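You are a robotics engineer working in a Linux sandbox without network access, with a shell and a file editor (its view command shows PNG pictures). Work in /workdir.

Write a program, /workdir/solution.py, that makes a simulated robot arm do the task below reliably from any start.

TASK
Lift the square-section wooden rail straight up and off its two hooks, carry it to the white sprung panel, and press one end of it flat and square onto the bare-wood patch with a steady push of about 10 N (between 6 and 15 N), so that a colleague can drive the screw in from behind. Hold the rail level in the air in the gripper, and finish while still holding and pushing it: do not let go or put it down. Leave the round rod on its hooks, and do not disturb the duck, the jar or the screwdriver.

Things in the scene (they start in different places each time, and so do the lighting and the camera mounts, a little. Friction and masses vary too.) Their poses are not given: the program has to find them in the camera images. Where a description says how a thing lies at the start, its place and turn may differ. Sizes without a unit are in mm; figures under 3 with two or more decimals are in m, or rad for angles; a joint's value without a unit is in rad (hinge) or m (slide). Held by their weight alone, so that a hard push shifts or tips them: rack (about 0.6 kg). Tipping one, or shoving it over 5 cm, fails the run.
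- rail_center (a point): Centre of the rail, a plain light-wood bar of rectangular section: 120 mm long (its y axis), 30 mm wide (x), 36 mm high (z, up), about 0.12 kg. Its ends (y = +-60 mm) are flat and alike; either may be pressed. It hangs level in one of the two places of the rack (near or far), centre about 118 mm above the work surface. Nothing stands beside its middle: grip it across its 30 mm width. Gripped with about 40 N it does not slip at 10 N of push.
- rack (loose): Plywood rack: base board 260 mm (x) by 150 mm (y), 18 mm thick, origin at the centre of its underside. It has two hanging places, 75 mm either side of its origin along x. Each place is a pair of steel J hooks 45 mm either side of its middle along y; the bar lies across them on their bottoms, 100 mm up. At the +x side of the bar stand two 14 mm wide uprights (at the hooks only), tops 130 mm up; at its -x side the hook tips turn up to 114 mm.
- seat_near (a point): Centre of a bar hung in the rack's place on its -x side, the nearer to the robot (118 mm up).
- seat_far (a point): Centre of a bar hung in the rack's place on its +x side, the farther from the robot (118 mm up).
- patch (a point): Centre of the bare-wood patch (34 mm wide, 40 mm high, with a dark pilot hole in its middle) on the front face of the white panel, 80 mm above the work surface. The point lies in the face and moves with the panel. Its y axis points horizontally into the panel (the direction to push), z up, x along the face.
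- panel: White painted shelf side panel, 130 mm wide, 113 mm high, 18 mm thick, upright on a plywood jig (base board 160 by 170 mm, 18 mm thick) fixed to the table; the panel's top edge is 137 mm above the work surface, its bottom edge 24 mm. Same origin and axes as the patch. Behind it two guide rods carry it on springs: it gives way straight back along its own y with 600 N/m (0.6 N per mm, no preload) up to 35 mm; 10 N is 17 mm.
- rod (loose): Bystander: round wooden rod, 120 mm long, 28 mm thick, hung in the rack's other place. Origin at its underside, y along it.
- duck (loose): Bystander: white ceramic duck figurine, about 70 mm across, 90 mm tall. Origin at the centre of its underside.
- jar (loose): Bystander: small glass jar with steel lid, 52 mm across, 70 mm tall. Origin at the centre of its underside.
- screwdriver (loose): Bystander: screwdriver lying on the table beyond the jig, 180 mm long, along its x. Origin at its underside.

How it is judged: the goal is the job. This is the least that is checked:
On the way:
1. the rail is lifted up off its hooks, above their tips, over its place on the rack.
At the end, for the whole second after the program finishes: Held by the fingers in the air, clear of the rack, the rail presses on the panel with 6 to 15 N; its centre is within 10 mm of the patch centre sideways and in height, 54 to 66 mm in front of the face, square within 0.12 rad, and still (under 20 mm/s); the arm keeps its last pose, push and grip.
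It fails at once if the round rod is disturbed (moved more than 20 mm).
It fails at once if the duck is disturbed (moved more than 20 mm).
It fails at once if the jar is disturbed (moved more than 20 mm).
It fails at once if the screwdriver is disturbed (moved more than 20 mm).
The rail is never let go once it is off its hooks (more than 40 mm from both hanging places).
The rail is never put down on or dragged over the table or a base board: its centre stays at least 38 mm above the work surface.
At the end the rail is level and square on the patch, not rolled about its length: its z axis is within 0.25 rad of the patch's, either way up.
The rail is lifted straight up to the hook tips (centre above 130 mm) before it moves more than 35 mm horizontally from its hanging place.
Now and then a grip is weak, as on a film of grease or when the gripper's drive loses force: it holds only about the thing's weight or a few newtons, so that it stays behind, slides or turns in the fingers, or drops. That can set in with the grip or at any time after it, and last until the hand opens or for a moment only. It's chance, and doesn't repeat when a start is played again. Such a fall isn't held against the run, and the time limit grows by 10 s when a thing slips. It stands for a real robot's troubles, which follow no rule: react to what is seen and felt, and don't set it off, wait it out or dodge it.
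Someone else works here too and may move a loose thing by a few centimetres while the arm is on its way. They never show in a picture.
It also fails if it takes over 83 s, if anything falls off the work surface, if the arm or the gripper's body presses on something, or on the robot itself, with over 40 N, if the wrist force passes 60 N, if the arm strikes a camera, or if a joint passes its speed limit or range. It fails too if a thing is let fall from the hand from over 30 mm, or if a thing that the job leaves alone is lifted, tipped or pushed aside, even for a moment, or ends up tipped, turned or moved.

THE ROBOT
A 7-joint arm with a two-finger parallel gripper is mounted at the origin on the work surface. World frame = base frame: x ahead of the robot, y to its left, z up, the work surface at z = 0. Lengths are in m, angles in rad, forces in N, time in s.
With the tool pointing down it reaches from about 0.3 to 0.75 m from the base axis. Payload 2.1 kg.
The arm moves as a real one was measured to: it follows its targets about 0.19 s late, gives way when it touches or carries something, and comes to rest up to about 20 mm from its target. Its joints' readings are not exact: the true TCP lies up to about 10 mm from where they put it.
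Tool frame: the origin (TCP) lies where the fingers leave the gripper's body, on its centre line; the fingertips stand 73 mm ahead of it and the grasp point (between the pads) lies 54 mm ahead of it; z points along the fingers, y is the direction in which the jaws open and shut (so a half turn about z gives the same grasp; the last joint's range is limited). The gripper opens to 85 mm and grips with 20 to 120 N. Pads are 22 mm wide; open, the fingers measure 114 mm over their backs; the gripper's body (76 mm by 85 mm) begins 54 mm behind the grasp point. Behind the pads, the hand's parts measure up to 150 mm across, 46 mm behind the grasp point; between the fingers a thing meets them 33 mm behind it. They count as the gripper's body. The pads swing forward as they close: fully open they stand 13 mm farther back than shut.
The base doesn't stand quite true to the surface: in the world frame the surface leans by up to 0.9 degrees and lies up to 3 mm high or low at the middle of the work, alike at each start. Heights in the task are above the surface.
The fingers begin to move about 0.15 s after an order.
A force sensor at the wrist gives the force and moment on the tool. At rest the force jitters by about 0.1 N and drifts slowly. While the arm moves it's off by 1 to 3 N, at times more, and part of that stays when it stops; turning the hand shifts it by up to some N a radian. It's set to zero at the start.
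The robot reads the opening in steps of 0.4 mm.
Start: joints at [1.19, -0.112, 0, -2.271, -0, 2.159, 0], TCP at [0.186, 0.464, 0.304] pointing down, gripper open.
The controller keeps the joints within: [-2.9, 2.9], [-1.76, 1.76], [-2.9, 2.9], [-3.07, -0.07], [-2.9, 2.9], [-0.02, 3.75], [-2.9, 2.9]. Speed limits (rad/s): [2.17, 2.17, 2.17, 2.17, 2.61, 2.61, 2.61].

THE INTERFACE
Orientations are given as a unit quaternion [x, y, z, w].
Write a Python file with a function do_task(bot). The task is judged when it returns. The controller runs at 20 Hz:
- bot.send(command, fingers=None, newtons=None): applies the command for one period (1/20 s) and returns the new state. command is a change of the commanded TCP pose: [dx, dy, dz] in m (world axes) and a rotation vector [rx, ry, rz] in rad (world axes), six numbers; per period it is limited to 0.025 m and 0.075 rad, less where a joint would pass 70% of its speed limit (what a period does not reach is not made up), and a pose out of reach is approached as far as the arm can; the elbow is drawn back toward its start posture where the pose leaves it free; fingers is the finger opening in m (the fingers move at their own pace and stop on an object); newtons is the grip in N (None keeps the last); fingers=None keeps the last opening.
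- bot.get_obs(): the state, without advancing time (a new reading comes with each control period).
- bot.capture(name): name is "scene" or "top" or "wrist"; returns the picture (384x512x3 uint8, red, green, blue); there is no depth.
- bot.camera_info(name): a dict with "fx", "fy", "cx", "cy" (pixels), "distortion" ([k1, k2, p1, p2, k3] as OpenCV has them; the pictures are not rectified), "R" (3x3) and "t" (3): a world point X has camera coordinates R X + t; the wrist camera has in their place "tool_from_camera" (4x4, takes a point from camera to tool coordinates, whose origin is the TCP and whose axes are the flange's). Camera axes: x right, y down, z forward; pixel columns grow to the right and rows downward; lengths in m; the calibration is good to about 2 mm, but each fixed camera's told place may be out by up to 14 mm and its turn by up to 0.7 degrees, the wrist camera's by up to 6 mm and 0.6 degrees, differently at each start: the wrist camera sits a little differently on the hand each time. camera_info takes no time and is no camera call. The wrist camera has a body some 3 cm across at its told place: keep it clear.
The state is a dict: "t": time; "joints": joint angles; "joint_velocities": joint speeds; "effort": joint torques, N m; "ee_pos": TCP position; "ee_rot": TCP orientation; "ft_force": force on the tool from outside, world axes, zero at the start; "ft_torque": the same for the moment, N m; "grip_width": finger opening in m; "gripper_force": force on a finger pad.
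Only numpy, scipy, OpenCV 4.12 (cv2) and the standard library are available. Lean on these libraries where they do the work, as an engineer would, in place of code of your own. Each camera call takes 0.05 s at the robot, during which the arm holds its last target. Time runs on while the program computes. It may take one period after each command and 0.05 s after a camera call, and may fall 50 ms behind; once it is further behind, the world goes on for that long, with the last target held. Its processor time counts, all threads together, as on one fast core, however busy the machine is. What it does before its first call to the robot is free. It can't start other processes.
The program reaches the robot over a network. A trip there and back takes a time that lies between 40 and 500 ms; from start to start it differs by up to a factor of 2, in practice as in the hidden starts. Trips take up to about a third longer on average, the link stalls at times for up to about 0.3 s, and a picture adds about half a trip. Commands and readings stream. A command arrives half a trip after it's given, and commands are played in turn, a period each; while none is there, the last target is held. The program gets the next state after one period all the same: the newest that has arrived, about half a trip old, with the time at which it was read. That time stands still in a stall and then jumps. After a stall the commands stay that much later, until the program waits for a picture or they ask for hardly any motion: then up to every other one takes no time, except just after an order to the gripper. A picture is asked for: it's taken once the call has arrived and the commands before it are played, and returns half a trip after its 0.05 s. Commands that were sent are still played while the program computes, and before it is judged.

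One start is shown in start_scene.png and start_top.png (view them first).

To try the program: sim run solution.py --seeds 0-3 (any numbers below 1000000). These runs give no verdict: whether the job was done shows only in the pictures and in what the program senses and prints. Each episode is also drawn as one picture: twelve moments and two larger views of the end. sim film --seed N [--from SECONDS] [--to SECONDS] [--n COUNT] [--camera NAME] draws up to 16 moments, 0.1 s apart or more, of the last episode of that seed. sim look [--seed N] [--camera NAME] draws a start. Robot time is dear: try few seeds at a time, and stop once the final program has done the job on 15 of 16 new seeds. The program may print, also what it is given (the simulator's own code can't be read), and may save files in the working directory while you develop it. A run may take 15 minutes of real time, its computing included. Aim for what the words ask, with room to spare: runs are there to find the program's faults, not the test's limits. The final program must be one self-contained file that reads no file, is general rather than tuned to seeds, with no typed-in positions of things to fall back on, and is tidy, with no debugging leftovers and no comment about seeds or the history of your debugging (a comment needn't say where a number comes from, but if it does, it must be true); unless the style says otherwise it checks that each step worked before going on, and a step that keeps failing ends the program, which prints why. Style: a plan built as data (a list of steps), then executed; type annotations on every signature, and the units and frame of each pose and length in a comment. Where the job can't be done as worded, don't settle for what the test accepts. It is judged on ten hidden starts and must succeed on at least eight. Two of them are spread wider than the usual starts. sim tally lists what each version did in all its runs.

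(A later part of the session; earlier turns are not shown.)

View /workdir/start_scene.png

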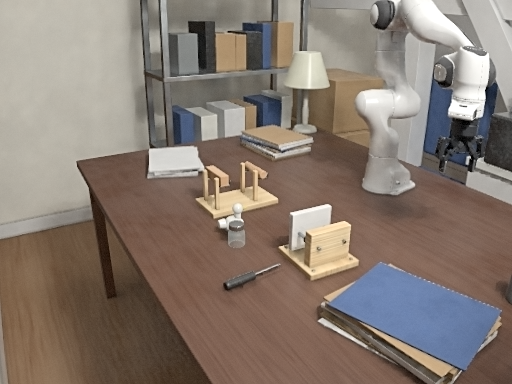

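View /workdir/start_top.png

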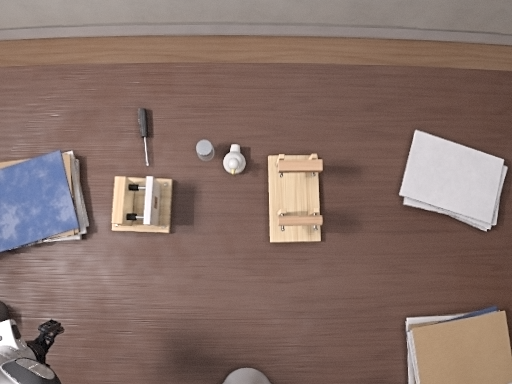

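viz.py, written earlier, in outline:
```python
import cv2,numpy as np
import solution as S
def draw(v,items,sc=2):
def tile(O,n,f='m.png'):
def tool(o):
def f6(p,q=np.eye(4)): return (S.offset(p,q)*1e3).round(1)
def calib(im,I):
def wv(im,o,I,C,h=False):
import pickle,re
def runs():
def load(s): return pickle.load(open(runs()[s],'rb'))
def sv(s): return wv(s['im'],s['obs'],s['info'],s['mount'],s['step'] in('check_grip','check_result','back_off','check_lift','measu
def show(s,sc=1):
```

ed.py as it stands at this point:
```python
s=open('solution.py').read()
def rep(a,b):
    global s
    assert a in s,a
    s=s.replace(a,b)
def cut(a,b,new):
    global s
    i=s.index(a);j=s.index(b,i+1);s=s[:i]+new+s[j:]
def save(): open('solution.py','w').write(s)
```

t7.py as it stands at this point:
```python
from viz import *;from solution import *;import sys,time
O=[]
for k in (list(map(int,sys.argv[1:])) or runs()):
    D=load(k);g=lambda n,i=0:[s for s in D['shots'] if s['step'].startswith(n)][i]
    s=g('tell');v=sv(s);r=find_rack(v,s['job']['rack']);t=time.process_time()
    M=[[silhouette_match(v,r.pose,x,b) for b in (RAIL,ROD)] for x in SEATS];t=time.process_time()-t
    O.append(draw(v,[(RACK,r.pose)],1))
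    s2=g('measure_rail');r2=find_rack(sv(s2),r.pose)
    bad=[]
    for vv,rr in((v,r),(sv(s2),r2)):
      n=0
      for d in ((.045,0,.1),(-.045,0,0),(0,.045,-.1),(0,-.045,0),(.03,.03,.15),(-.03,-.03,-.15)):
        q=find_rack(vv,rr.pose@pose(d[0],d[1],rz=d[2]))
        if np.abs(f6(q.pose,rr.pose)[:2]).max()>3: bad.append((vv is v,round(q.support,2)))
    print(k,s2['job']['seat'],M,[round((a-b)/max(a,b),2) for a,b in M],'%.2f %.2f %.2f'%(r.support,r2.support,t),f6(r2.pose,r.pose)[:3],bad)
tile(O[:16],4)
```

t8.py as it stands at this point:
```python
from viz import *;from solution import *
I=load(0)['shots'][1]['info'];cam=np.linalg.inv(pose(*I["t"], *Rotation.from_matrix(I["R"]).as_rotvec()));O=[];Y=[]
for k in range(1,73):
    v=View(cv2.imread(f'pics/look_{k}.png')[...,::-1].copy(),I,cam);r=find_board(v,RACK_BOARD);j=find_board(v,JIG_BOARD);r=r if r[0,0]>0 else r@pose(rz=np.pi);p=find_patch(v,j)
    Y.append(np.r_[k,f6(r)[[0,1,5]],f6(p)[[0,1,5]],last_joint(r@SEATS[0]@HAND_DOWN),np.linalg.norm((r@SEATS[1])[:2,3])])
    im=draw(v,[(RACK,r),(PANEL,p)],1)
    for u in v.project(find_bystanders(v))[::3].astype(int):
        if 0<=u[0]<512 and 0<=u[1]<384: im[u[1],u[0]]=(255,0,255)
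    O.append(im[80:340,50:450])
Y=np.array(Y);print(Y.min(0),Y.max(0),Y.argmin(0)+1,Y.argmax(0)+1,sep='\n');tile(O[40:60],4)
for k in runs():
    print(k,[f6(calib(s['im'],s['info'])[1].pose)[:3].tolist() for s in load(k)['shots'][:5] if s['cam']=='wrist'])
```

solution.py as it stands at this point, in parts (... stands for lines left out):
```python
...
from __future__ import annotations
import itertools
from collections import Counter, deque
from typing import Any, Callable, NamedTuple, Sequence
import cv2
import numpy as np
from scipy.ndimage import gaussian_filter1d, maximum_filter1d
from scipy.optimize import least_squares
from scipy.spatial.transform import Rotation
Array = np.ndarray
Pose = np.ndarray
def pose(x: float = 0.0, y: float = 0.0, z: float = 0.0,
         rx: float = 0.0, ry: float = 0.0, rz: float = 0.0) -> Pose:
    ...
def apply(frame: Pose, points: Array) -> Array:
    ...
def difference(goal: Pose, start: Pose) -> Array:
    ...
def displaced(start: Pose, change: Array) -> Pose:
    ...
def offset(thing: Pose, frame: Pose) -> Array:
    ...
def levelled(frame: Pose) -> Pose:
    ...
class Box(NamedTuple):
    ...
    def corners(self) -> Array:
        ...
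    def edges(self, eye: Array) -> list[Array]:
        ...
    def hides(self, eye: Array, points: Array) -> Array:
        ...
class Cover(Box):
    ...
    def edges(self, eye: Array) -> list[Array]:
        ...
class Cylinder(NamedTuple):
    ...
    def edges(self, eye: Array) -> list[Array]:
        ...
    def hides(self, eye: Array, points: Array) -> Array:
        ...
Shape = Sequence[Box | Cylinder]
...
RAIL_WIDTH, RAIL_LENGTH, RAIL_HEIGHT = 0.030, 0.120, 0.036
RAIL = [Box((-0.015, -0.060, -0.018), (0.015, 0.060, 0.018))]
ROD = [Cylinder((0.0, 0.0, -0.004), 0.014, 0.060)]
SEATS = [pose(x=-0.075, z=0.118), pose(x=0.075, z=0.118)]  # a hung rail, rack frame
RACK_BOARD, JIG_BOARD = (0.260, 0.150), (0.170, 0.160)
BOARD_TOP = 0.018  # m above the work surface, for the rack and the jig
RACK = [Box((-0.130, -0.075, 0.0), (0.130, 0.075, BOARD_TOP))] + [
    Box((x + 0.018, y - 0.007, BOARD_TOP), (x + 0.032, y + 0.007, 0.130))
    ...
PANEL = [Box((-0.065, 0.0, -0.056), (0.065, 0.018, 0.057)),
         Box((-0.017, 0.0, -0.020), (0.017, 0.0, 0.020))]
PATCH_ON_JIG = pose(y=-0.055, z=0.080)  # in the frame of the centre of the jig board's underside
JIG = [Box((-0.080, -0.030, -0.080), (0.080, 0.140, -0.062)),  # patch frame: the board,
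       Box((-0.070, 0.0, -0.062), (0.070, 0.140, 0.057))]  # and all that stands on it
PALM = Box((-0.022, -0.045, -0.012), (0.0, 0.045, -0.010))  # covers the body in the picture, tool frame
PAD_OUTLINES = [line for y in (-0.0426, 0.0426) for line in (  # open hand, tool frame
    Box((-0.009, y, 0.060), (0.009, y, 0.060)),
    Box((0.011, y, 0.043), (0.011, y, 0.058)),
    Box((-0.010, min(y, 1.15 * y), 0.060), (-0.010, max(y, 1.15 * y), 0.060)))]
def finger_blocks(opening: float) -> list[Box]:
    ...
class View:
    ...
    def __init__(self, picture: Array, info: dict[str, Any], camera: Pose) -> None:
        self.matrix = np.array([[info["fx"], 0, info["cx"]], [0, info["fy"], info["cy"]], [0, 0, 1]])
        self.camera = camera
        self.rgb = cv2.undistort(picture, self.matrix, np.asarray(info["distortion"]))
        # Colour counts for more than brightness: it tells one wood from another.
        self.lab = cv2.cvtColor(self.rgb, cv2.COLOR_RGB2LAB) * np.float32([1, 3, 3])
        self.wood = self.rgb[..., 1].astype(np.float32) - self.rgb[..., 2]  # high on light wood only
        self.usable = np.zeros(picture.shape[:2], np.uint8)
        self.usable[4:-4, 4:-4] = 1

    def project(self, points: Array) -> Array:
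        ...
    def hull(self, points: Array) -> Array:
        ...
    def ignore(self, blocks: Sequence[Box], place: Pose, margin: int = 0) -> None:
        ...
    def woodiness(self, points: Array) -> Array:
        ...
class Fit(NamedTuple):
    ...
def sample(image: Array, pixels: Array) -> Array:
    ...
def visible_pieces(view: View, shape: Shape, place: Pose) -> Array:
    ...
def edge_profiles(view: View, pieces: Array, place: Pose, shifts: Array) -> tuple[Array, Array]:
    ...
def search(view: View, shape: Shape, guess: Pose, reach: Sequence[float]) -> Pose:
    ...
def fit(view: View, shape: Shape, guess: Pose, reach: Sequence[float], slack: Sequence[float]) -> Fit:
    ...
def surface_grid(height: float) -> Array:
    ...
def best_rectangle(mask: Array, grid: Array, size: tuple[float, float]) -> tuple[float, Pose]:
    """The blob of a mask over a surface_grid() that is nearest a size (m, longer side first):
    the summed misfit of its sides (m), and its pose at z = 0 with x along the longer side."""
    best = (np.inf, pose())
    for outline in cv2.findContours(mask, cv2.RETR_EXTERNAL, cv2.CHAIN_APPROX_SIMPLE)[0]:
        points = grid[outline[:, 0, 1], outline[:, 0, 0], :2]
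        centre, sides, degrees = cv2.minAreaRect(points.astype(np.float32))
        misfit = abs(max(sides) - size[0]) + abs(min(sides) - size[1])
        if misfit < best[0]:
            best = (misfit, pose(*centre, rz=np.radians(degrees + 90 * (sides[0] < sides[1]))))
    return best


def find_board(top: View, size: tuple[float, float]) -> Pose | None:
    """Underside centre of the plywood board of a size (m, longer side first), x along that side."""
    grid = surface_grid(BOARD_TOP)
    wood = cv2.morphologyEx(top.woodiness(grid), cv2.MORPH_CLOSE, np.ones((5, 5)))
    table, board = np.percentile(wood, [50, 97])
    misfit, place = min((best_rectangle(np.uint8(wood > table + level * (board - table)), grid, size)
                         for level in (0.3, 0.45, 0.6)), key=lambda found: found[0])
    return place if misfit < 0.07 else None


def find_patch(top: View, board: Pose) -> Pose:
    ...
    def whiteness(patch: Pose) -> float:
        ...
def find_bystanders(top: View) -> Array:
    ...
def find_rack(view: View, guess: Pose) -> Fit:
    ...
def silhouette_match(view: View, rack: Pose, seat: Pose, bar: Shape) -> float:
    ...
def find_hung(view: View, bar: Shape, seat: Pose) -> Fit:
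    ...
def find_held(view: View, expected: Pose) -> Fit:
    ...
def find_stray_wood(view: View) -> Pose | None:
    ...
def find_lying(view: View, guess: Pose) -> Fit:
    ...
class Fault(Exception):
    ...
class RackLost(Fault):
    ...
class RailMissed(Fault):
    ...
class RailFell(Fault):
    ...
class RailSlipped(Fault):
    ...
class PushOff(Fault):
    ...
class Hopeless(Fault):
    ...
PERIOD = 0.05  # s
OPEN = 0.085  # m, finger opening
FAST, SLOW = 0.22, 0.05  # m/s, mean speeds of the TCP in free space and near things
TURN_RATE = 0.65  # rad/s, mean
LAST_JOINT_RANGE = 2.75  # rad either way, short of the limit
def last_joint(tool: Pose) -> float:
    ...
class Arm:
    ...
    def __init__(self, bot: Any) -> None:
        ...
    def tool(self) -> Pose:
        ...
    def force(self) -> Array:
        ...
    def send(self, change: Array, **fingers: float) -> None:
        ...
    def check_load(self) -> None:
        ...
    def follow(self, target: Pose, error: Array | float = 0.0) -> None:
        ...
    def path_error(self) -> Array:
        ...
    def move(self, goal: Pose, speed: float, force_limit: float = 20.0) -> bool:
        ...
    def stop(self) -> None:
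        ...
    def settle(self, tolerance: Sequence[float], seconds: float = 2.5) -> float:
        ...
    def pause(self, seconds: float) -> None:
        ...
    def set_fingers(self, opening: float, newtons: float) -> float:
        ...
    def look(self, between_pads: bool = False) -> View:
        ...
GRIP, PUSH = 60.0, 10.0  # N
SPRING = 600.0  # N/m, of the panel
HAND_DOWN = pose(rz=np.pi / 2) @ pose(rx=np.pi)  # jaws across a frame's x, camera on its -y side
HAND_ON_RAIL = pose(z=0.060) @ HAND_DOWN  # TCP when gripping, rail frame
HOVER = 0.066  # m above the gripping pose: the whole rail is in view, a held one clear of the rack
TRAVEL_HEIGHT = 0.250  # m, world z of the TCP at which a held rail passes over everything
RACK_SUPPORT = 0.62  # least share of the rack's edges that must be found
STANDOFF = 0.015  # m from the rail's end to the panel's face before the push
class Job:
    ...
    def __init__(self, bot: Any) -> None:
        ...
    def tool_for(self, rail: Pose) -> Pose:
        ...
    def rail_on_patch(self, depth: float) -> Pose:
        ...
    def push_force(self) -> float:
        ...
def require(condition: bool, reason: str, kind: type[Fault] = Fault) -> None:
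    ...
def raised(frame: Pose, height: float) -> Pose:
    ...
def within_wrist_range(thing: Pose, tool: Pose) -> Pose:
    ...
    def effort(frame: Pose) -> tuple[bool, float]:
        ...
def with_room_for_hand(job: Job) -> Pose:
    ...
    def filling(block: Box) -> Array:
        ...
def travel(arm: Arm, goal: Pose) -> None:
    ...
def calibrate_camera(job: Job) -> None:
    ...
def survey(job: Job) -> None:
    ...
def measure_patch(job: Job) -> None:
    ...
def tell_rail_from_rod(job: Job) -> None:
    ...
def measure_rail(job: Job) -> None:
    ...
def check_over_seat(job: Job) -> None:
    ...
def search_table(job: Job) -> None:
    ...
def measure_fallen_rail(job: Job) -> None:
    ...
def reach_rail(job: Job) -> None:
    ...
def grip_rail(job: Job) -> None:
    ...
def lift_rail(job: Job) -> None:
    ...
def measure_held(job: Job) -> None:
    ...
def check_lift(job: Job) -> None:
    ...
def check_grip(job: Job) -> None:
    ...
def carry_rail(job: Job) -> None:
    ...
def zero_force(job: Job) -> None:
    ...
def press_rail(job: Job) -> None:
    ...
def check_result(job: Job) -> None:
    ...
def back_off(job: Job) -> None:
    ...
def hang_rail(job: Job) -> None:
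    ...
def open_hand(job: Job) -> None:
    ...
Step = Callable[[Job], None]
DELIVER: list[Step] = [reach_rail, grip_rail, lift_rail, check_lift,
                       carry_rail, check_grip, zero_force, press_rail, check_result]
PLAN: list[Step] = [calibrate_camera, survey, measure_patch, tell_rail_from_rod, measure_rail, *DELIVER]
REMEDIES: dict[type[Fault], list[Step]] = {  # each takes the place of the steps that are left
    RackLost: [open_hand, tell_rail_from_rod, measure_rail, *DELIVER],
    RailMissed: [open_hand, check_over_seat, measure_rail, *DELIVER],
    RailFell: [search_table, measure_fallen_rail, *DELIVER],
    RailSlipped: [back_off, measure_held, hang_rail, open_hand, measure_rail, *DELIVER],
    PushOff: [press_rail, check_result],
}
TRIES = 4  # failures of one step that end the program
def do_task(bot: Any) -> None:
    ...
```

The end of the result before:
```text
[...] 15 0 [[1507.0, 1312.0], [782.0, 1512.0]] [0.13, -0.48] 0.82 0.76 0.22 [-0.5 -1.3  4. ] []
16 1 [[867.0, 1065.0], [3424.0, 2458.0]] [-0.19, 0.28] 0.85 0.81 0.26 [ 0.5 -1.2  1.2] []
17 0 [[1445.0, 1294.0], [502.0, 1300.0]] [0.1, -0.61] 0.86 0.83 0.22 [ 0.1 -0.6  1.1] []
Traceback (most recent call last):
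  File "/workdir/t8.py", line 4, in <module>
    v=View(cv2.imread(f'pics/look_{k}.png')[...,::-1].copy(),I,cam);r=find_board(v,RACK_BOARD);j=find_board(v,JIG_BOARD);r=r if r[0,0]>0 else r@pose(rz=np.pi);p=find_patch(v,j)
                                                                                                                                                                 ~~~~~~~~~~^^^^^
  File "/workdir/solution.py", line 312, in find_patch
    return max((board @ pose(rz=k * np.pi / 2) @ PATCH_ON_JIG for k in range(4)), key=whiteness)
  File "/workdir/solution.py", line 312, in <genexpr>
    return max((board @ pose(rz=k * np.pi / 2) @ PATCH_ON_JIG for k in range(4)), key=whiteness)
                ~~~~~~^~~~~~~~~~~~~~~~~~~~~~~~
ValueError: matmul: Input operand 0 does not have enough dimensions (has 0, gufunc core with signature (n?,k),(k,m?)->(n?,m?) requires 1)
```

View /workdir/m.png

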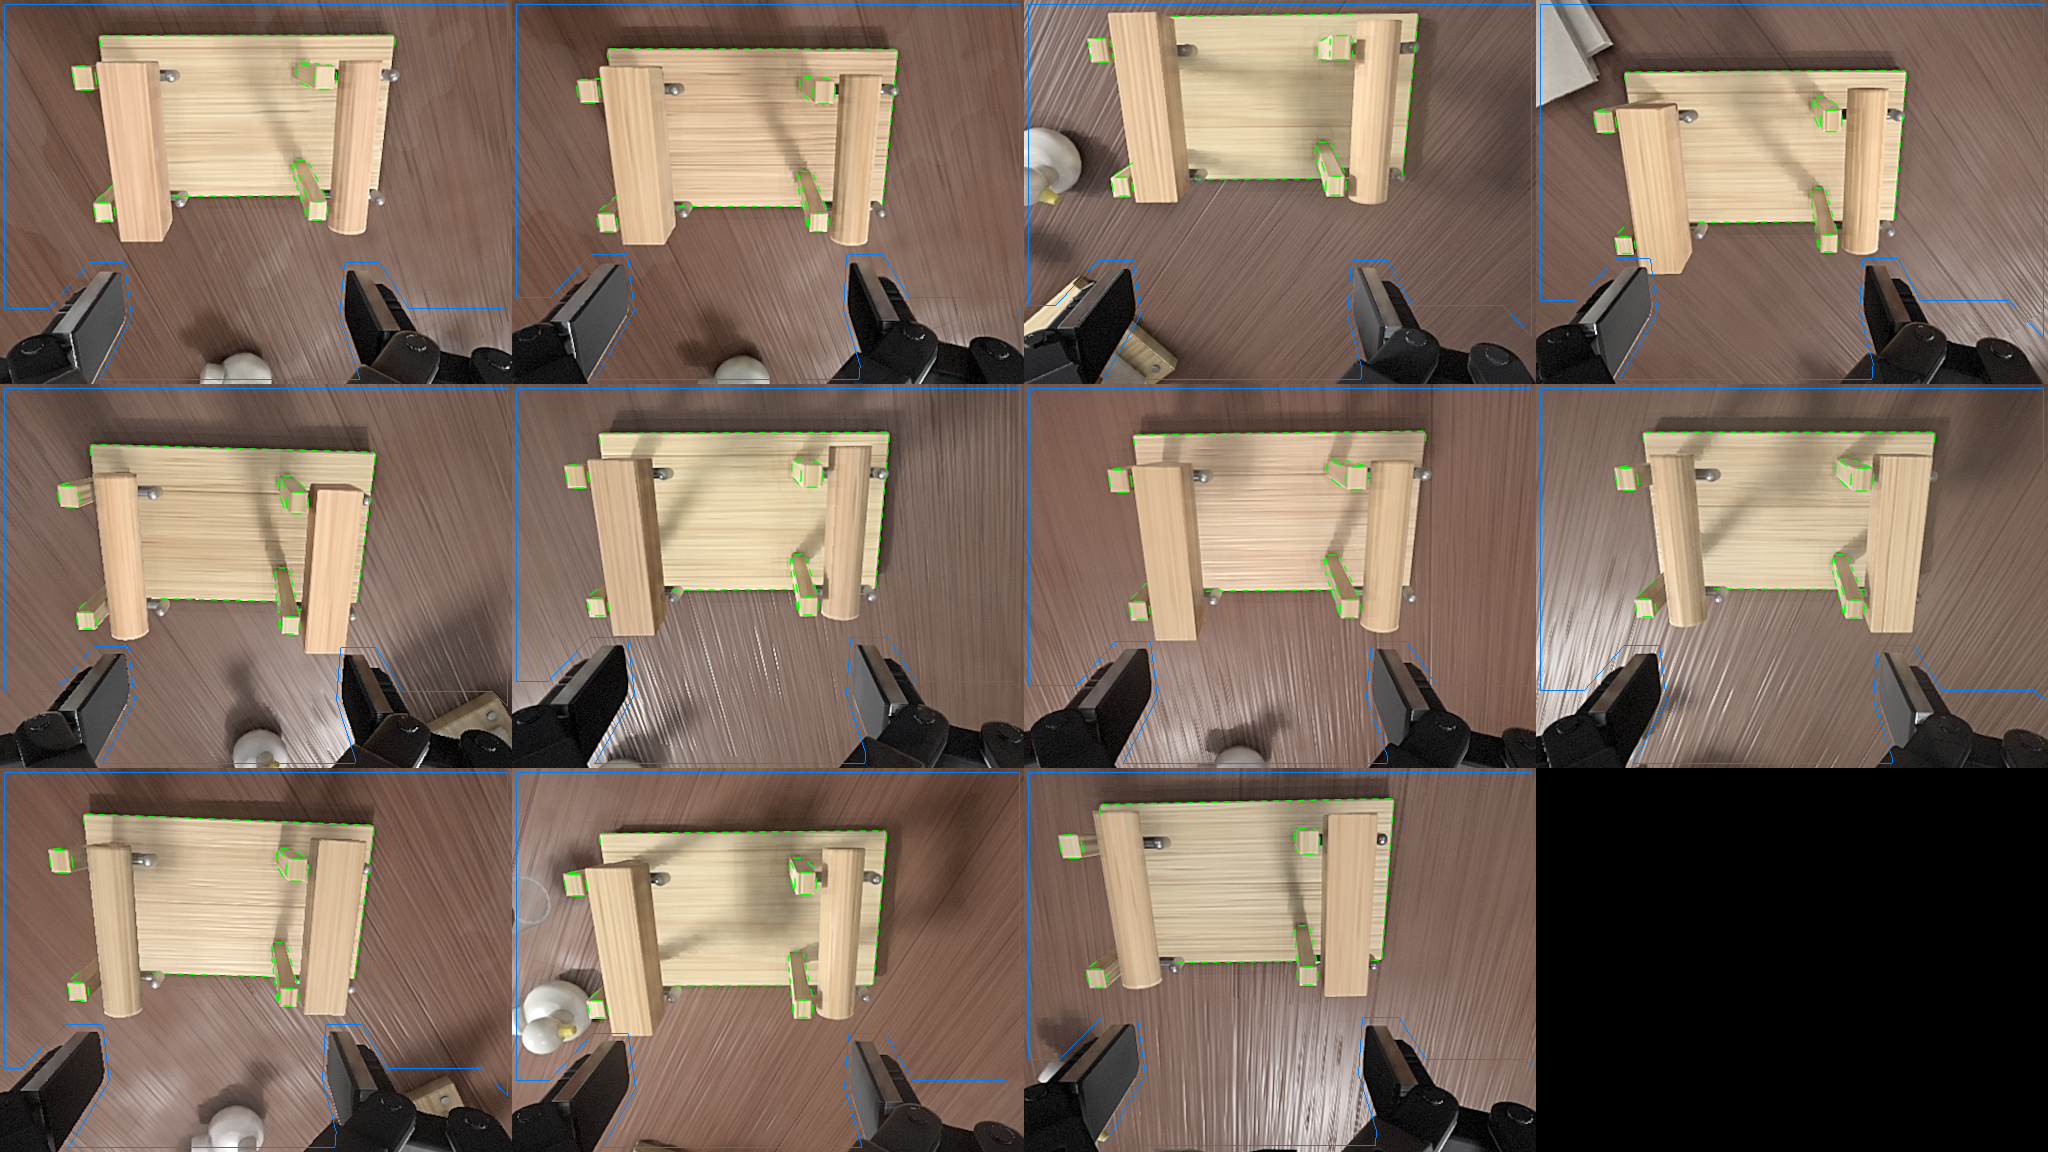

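```bash
cd /workdir; cat > t9.py <<'E'
from viz import *;from solution import *
I=load(0)['shots'][1]['info'];cam=np.linalg.inv(pose(*I["t"], *Rotation.from_matrix(I["R"]).as_rotvec()));O=[]
for k in range(1,73):
    v=View(cv2.imread(f'pics/look_{k}.png')[...,::-1].copy(),I,cam);g=surface_grid(.018);w=cv2.morphologyEx(v.woodiness(g), cv2.MORPH_CLOSE, np.ones((5, 5)));a,b=np.percentile(w,[50,97])
    m=np.array([[best_rectangle(np.uint8(w>a+l*(b-a)),g,s)[0] for l in (.3,.45,.6)] for s in (RACK_BOARD,JIG_BOARD)])
    if m.max()>.05: print(k,a,b,m.round(3).tolist());O+=[v.rgb[...,::-1],cv2.resize(np.uint8(np.dstack([w>a+l*(b-a) for l in (.3,.45,.6)])*255).transpose(1,0,2)[::-1,::-1],(512,384))]
tile(O[:12],4)
E
python3 t9.py
```

View /workdir/m.png

```text
5 11.0 31.0 [[0.031, 0.021, 0.012], [0.008, 0.069, 0.09]]
7 11.8349609375 28.96875 [[0.04, 0.03, 0.022], [0.013, 0.076, 0.101]]
8 13.0 31.674482421875 [[0.032, 0.023, 0.02], [0.015, 0.011, 0.091]]
9 10.97265625 32.43923828125 [[0.025, 0.02, 0.02], [0.008, 0.001, 0.07]]
10 7.0 28.0 [[0.039, 0.027, 0.019], [0.006, 0.078, 0.088]]
11 10.0 31.0 [[0.025, 0.013, 0.012], [0.003, 0.067, 0.079]]
13 9.46484375 24.0 [[0.034, 0.024, 0.013], [0.004, 0.075, 0.081]]
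14 7.9384765625 25.5 [[0.04, 0.031, 0.031], [0.009, 0.026, 0.073]]
15 11.0 28.625 [[0.026, 0.017, 0.007], [0.004, 0.068, 0.08]]
16 12.421875 29.677734375 [[0.024, 0.015, 0.017], [0.008, 0.002, 0.086]]
18 9.78125 28.958984375 [[0.036, 0.026, 0.019], [0.015, 0.049, 0.062]]
19 7.9912109375 30.1875 [[0.024, 0.015, 0.007], [0.013, 0.007, 0.088]]
24 9.96875 31.9375 [[0.035, 0.025, 0.024], [0.013, 0.004, 0.084]]
25 11.0 25.0 [[0.038, 0.023, 0.015], [0.008, 0.056, 0.084]]
26 7.0 25.0 [[0.029, 0.024, 0.024], [0.006, 0.006, 0.078]]
28 9.07421875 32.0 [[0.03, 0.019, 0.011], [0.003, 0.072, 0.086]]
30 9.658203125 30.140625 [[0.029, 0.02, 0.012], [0.014, 0.004, 0.082]]
35 12.0 28.78125 [[0.055, 0.045, 0.035], [0.007, 0.002, 0.01]]
37 14.8125 28.6796875 [[0.028, 0.021, 0.021], [0.011, 0.035, 0.087]]
38 9.65625 29.677304687499998 [[0.034, 0.025, 0.026], [0.015, 0.007, 0.08]]
40 11.9931640625 27.0 [[0.028, 0.016, 0.009], [0.053, 0.066, 0.076]]
42 8.0 29.559462890625 [[0.034, 0.023, 0.015], [0.012, 0.072, 0.078]]
43 10.9365234375 27.875 [[0.034, 0.026, 0.017], [0.009, 0.001, 0.079]]
46 10.677734375 31.375 [[0.028, 0.02, 0.01], [0.001, 0.009, 0.085]]
47 9.96484375 31.8125 [[0.052, 0.041, 0.032], [0.023, 0.013, 0.009]]
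50 12.98046875 29.0 [[0.046, 0.036, 0.03], [0.011, 0.011, 0.107]]
53 8.0 30.28298828125 [[0.023, 0.013, 0.006], [0.024, 0.015, 0.053]]
54 11.0 27.0 [[0.044, 0.03, 0.024], [0.077, 0.086, 0.096]]
59 10.0 32.0 [[0.023, 0.014, 0.005], [0.015, 0.006, 0.075]]
60 6.8125 28.8359375 [[0.036, 0.032, 0.031], [0.002, 0.009, 0.096]]
61 7.0 30.84375 [[0.019, 0.014, 0.014], [0.01, 0.062, 0.072]]
62 13.0 28.062070312499998 [[0.026, 0.02, 0.02], [0.002, 0.009, 0.087]]
66 6.408203125 25.71875 [[0.039, 0.025, 0.017], [0.006, 0.003, 0.07]]
67 10.0 29.875 [[0.027, 0.017, 0.015], [0.012, 0.003, 0.087]]
70 9.0 32.96106445312499 [[0.045, 0.035, 0.03], [0.007, 0.001, 0.073]]
71 8.0 27.897031249999998 [[0.079, 0.045, 0.033], [0.009, 0.001, 0.016]]
```

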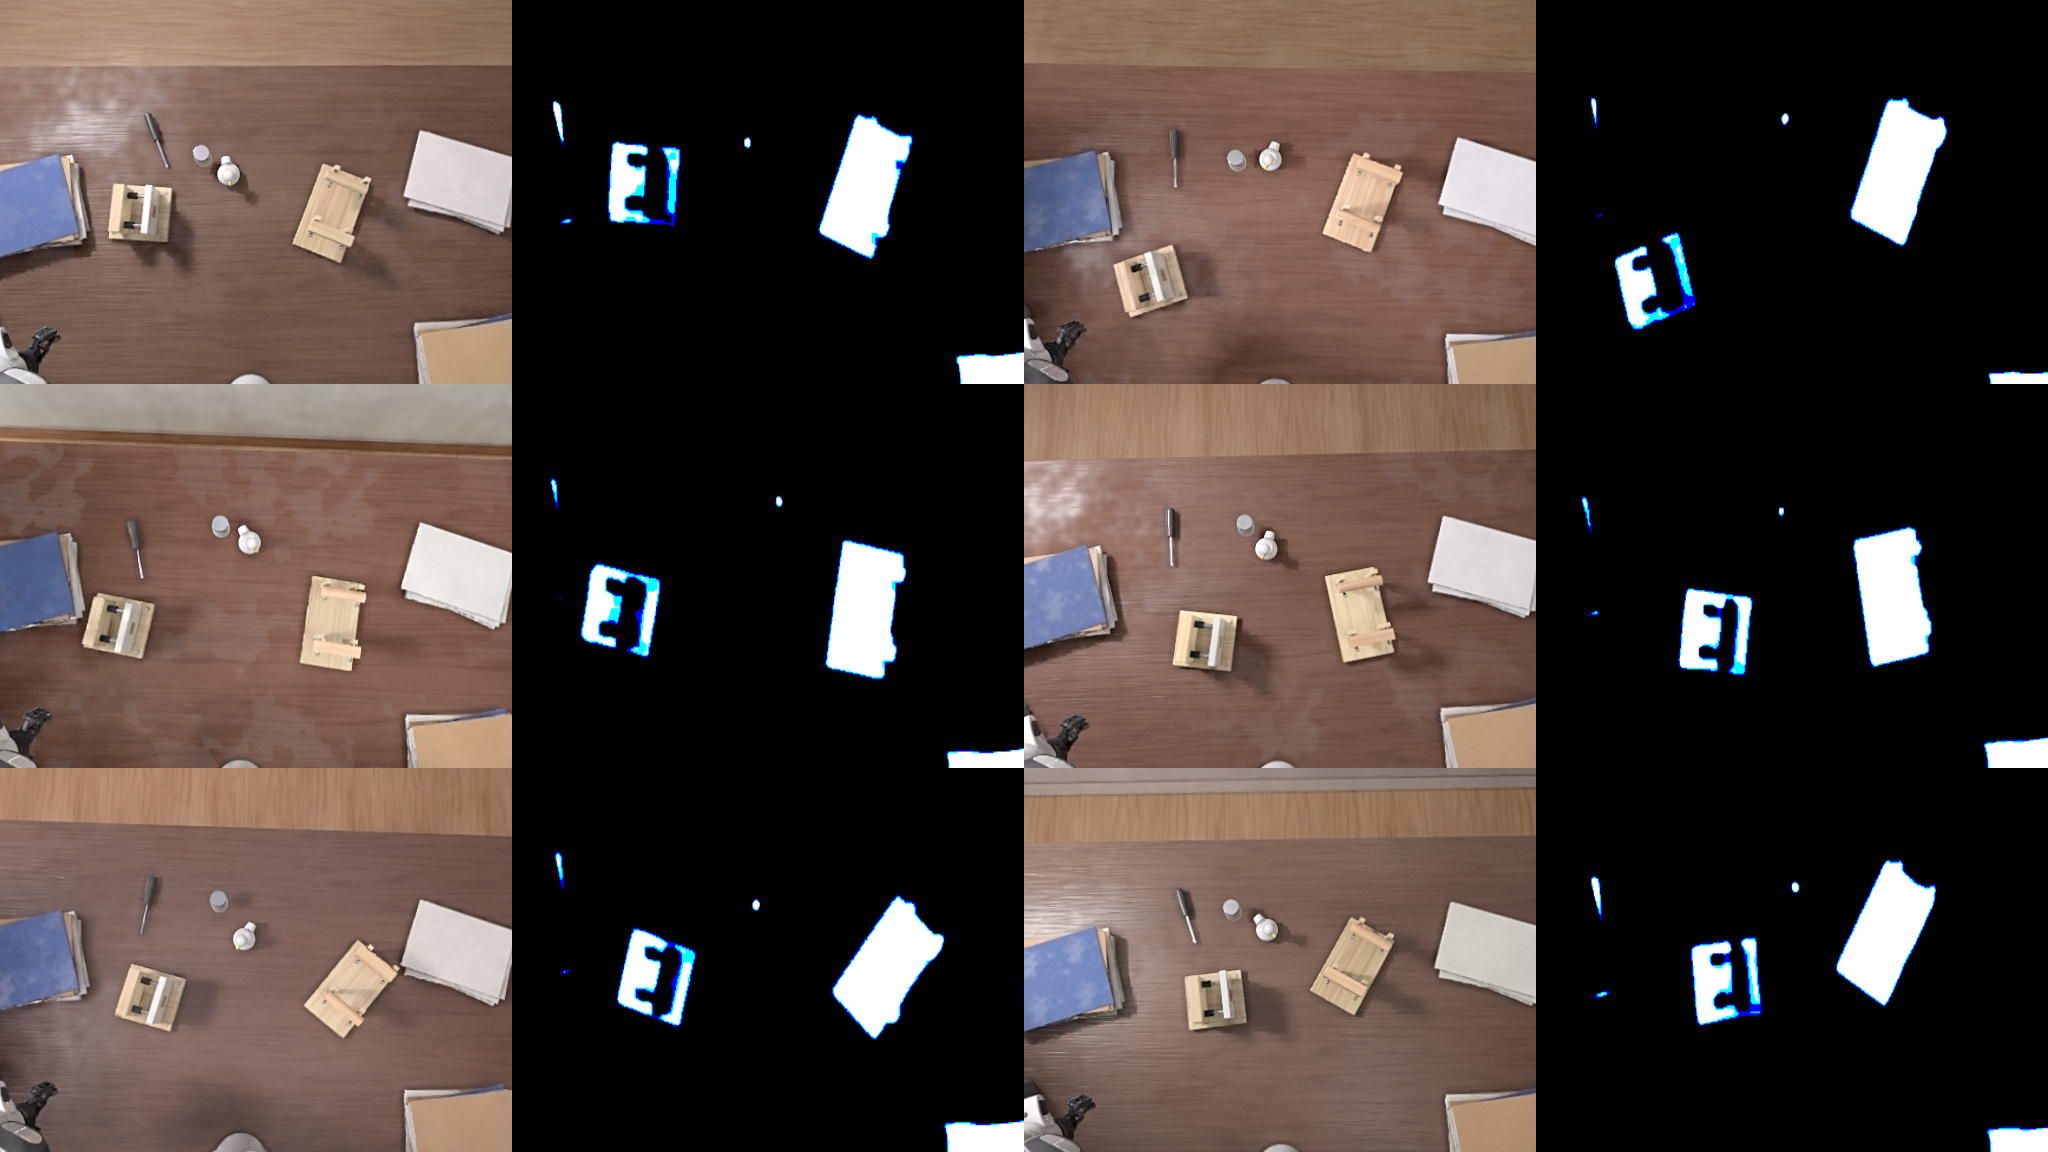

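```bash
cd /workdir; python3 - <<'E'
from ed import *
rep("        self.wood = self.rgb[..., 1].astype(np.float32) - self.rgb[..., 2]  # high on light wood only\n","        # High on light wood; near zero on white things and on the table, lit or shaded.\n        self.wood = self.rgb @ np.float32([-0.4, 1.4, -1.0])\n")
cut("    wood = cv2.morphologyEx(top","    return place if",'''    wood = top.woodiness(grid)
    table, board = np.percentile(wood, [50, 97])
    masks = [cv2.morphologyEx(np.uint8(wood > table + level * (board - table)), cv2.MORPH_CLOSE, np.ones((gap, gap)))
             for level in (0.3, 0.45, 0.6) for gap in (5, 23)]  # the wide gap bridges the white panel
    misfit, place = min((best_rectangle(mask, grid, size) for mask in masks), key=lambda found: found[0])
''')
rep("        if misfit < best[0]:","        whole = np.all((points > grid[0, 0, :2]) & (points < grid[-1, -1, :2]))\n        if whole and misfit < best[0]:")
save()
E
python3 t7.py; python3 t8.py
```

View /workdir/m.png

```text
0 1 [[986.0, 1244.0], [2133.0, 1644.0]] [-0.21, 0.23] 0.82 0.83 0.21 [1.6 0.2 0.7] []
7 1 [[1077.0, 1321.0], [2448.0, 1637.0]] [-0.18, 0.33] 0.83 0.85 0.24 [ 2.3 -1.4  1.7] []
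1 1 [[636.0, 819.0], [2286.0, 1358.0]] [-0.22, 0.41] 0.82 0.84 0.22 [ 0.7 -1.7  0.8] []
10 1 [[830.0, 1056.0], [2892.0, 2054.0]] [-0.21, 0.29] 0.81 0.81 0.22 [ 1.2 -0.3  0.7] []
11 0 [[2088.0, 1843.0], [494.0, 1200.0]] [0.12, -0.59] 0.82 0.79 0.19 [-0.7 -0.5  2.8] []
12 1 [[684.0, 871.0], [2651.0, 2086.0]] [-0.21, 0.21] 0.84 0.86 0.22 [ 0.5 -0.8  0.6] []
13 1 [[1359.0, 1535.0], [2645.0, 1704.0]] [-0.11, 0.36] 0.83 0.83 0.24 [ 1.  -3.   2.4] []
14 0 [[1915.0, 1631.0], [693.0, 1159.0]] [0.15, -0.4] 0.80 0.78 0.27 [0.4 2.3 0.3] []
15 0 [[1553.0, 1312.0], [803.0, 1516.0]] [0.16, -0.47] 0.82 0.76 0.27 [-0.5 -1.3  4. ] []
16 1 [[899.0, 1070.0], [3380.0, 2436.0]] [-0.16, 0.28] 0.85 0.81 0.21 [ 0.5 -1.2  1.2] []
17 0 [[1395.0, 1288.0], [428.0, 1229.0]] [0.08, -0.65] 0.86 0.83 0.21 [ 0.1 -0.6  1.1] []
[    1.           431.3         -365.2         -698.7          330.8           78.7        -3048.1           -2.6528292      0.54878754]
[  72.          645.3         386.2        1480.1         687.4         450.3        3141.6          -1.3291779     0.74923708]
[ 1 67 27 10 37 58 30 70 48]
[72 66 56 56 47 12 26 15 18]
0 [[3.1, -3.2, -3.1], [3.4, -3.1, -3.1], [2.8, -3.1, -3.7], [2.9, -3.1, -3.7]]
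7 [[0.1, 0.3, -2.3], [0.7, 0.4, -2.6], [-0.0, 0.3, -2.6], [0.0, 0.3, -2.5]]
1 [[3.0, 2.9, -1.9], [2.9, 2.9, -1.9], [2.5, 2.7, -2.2], [2.4, 2.6, -2.4]]
10 [[3.8, 2.5, 1.6], [3.9, 2.5, 1.4], [3.6, 2.6, 1.0], [3.3, 2.6, 1.2]]
11 [[5.4, -3.0, 0.8], [5.4, -3.0, 1.0], [5.2, -3.1, 0.9], [4.0, -3.0, 1.5]]
12 [[-1.4, -0.6, -4.6], [-1.5, -0.6, -4.7], [-2.0, -0.9, -5.1], [-2.6, -0.9, -4.9]]
13 [[0.9, -4.2, -3.1], [0.6, -4.3, -3.6], [0.3, -4.3, -3.5], [0.3, -4.2, -3.4]]
14 [[3.1, -2.6, -2.2], [3.1, -2.6, -2.2], [2.7, -2.8, -2.4], [2.7, -2.7, -2.6]]
15 [[-0.4, 4.2, -4.6], [-0.3, 4.4, -4.1], [-0.8, 4.2, -4.6], [-1.2, 4.2, -4.5]]
16 [[3.8, -0.2, -4.0], [3.8, -0.3, -4.2], [3.8, -0.2, -4.0], [3.7, -0.2, -4.1]]
17 [[-3.1, -0.4, -4.6], [-3.0, -0.4, -4.5], [-3.3, -0.3, -4.6], [-4.5, -0.3, -4.0]]
```

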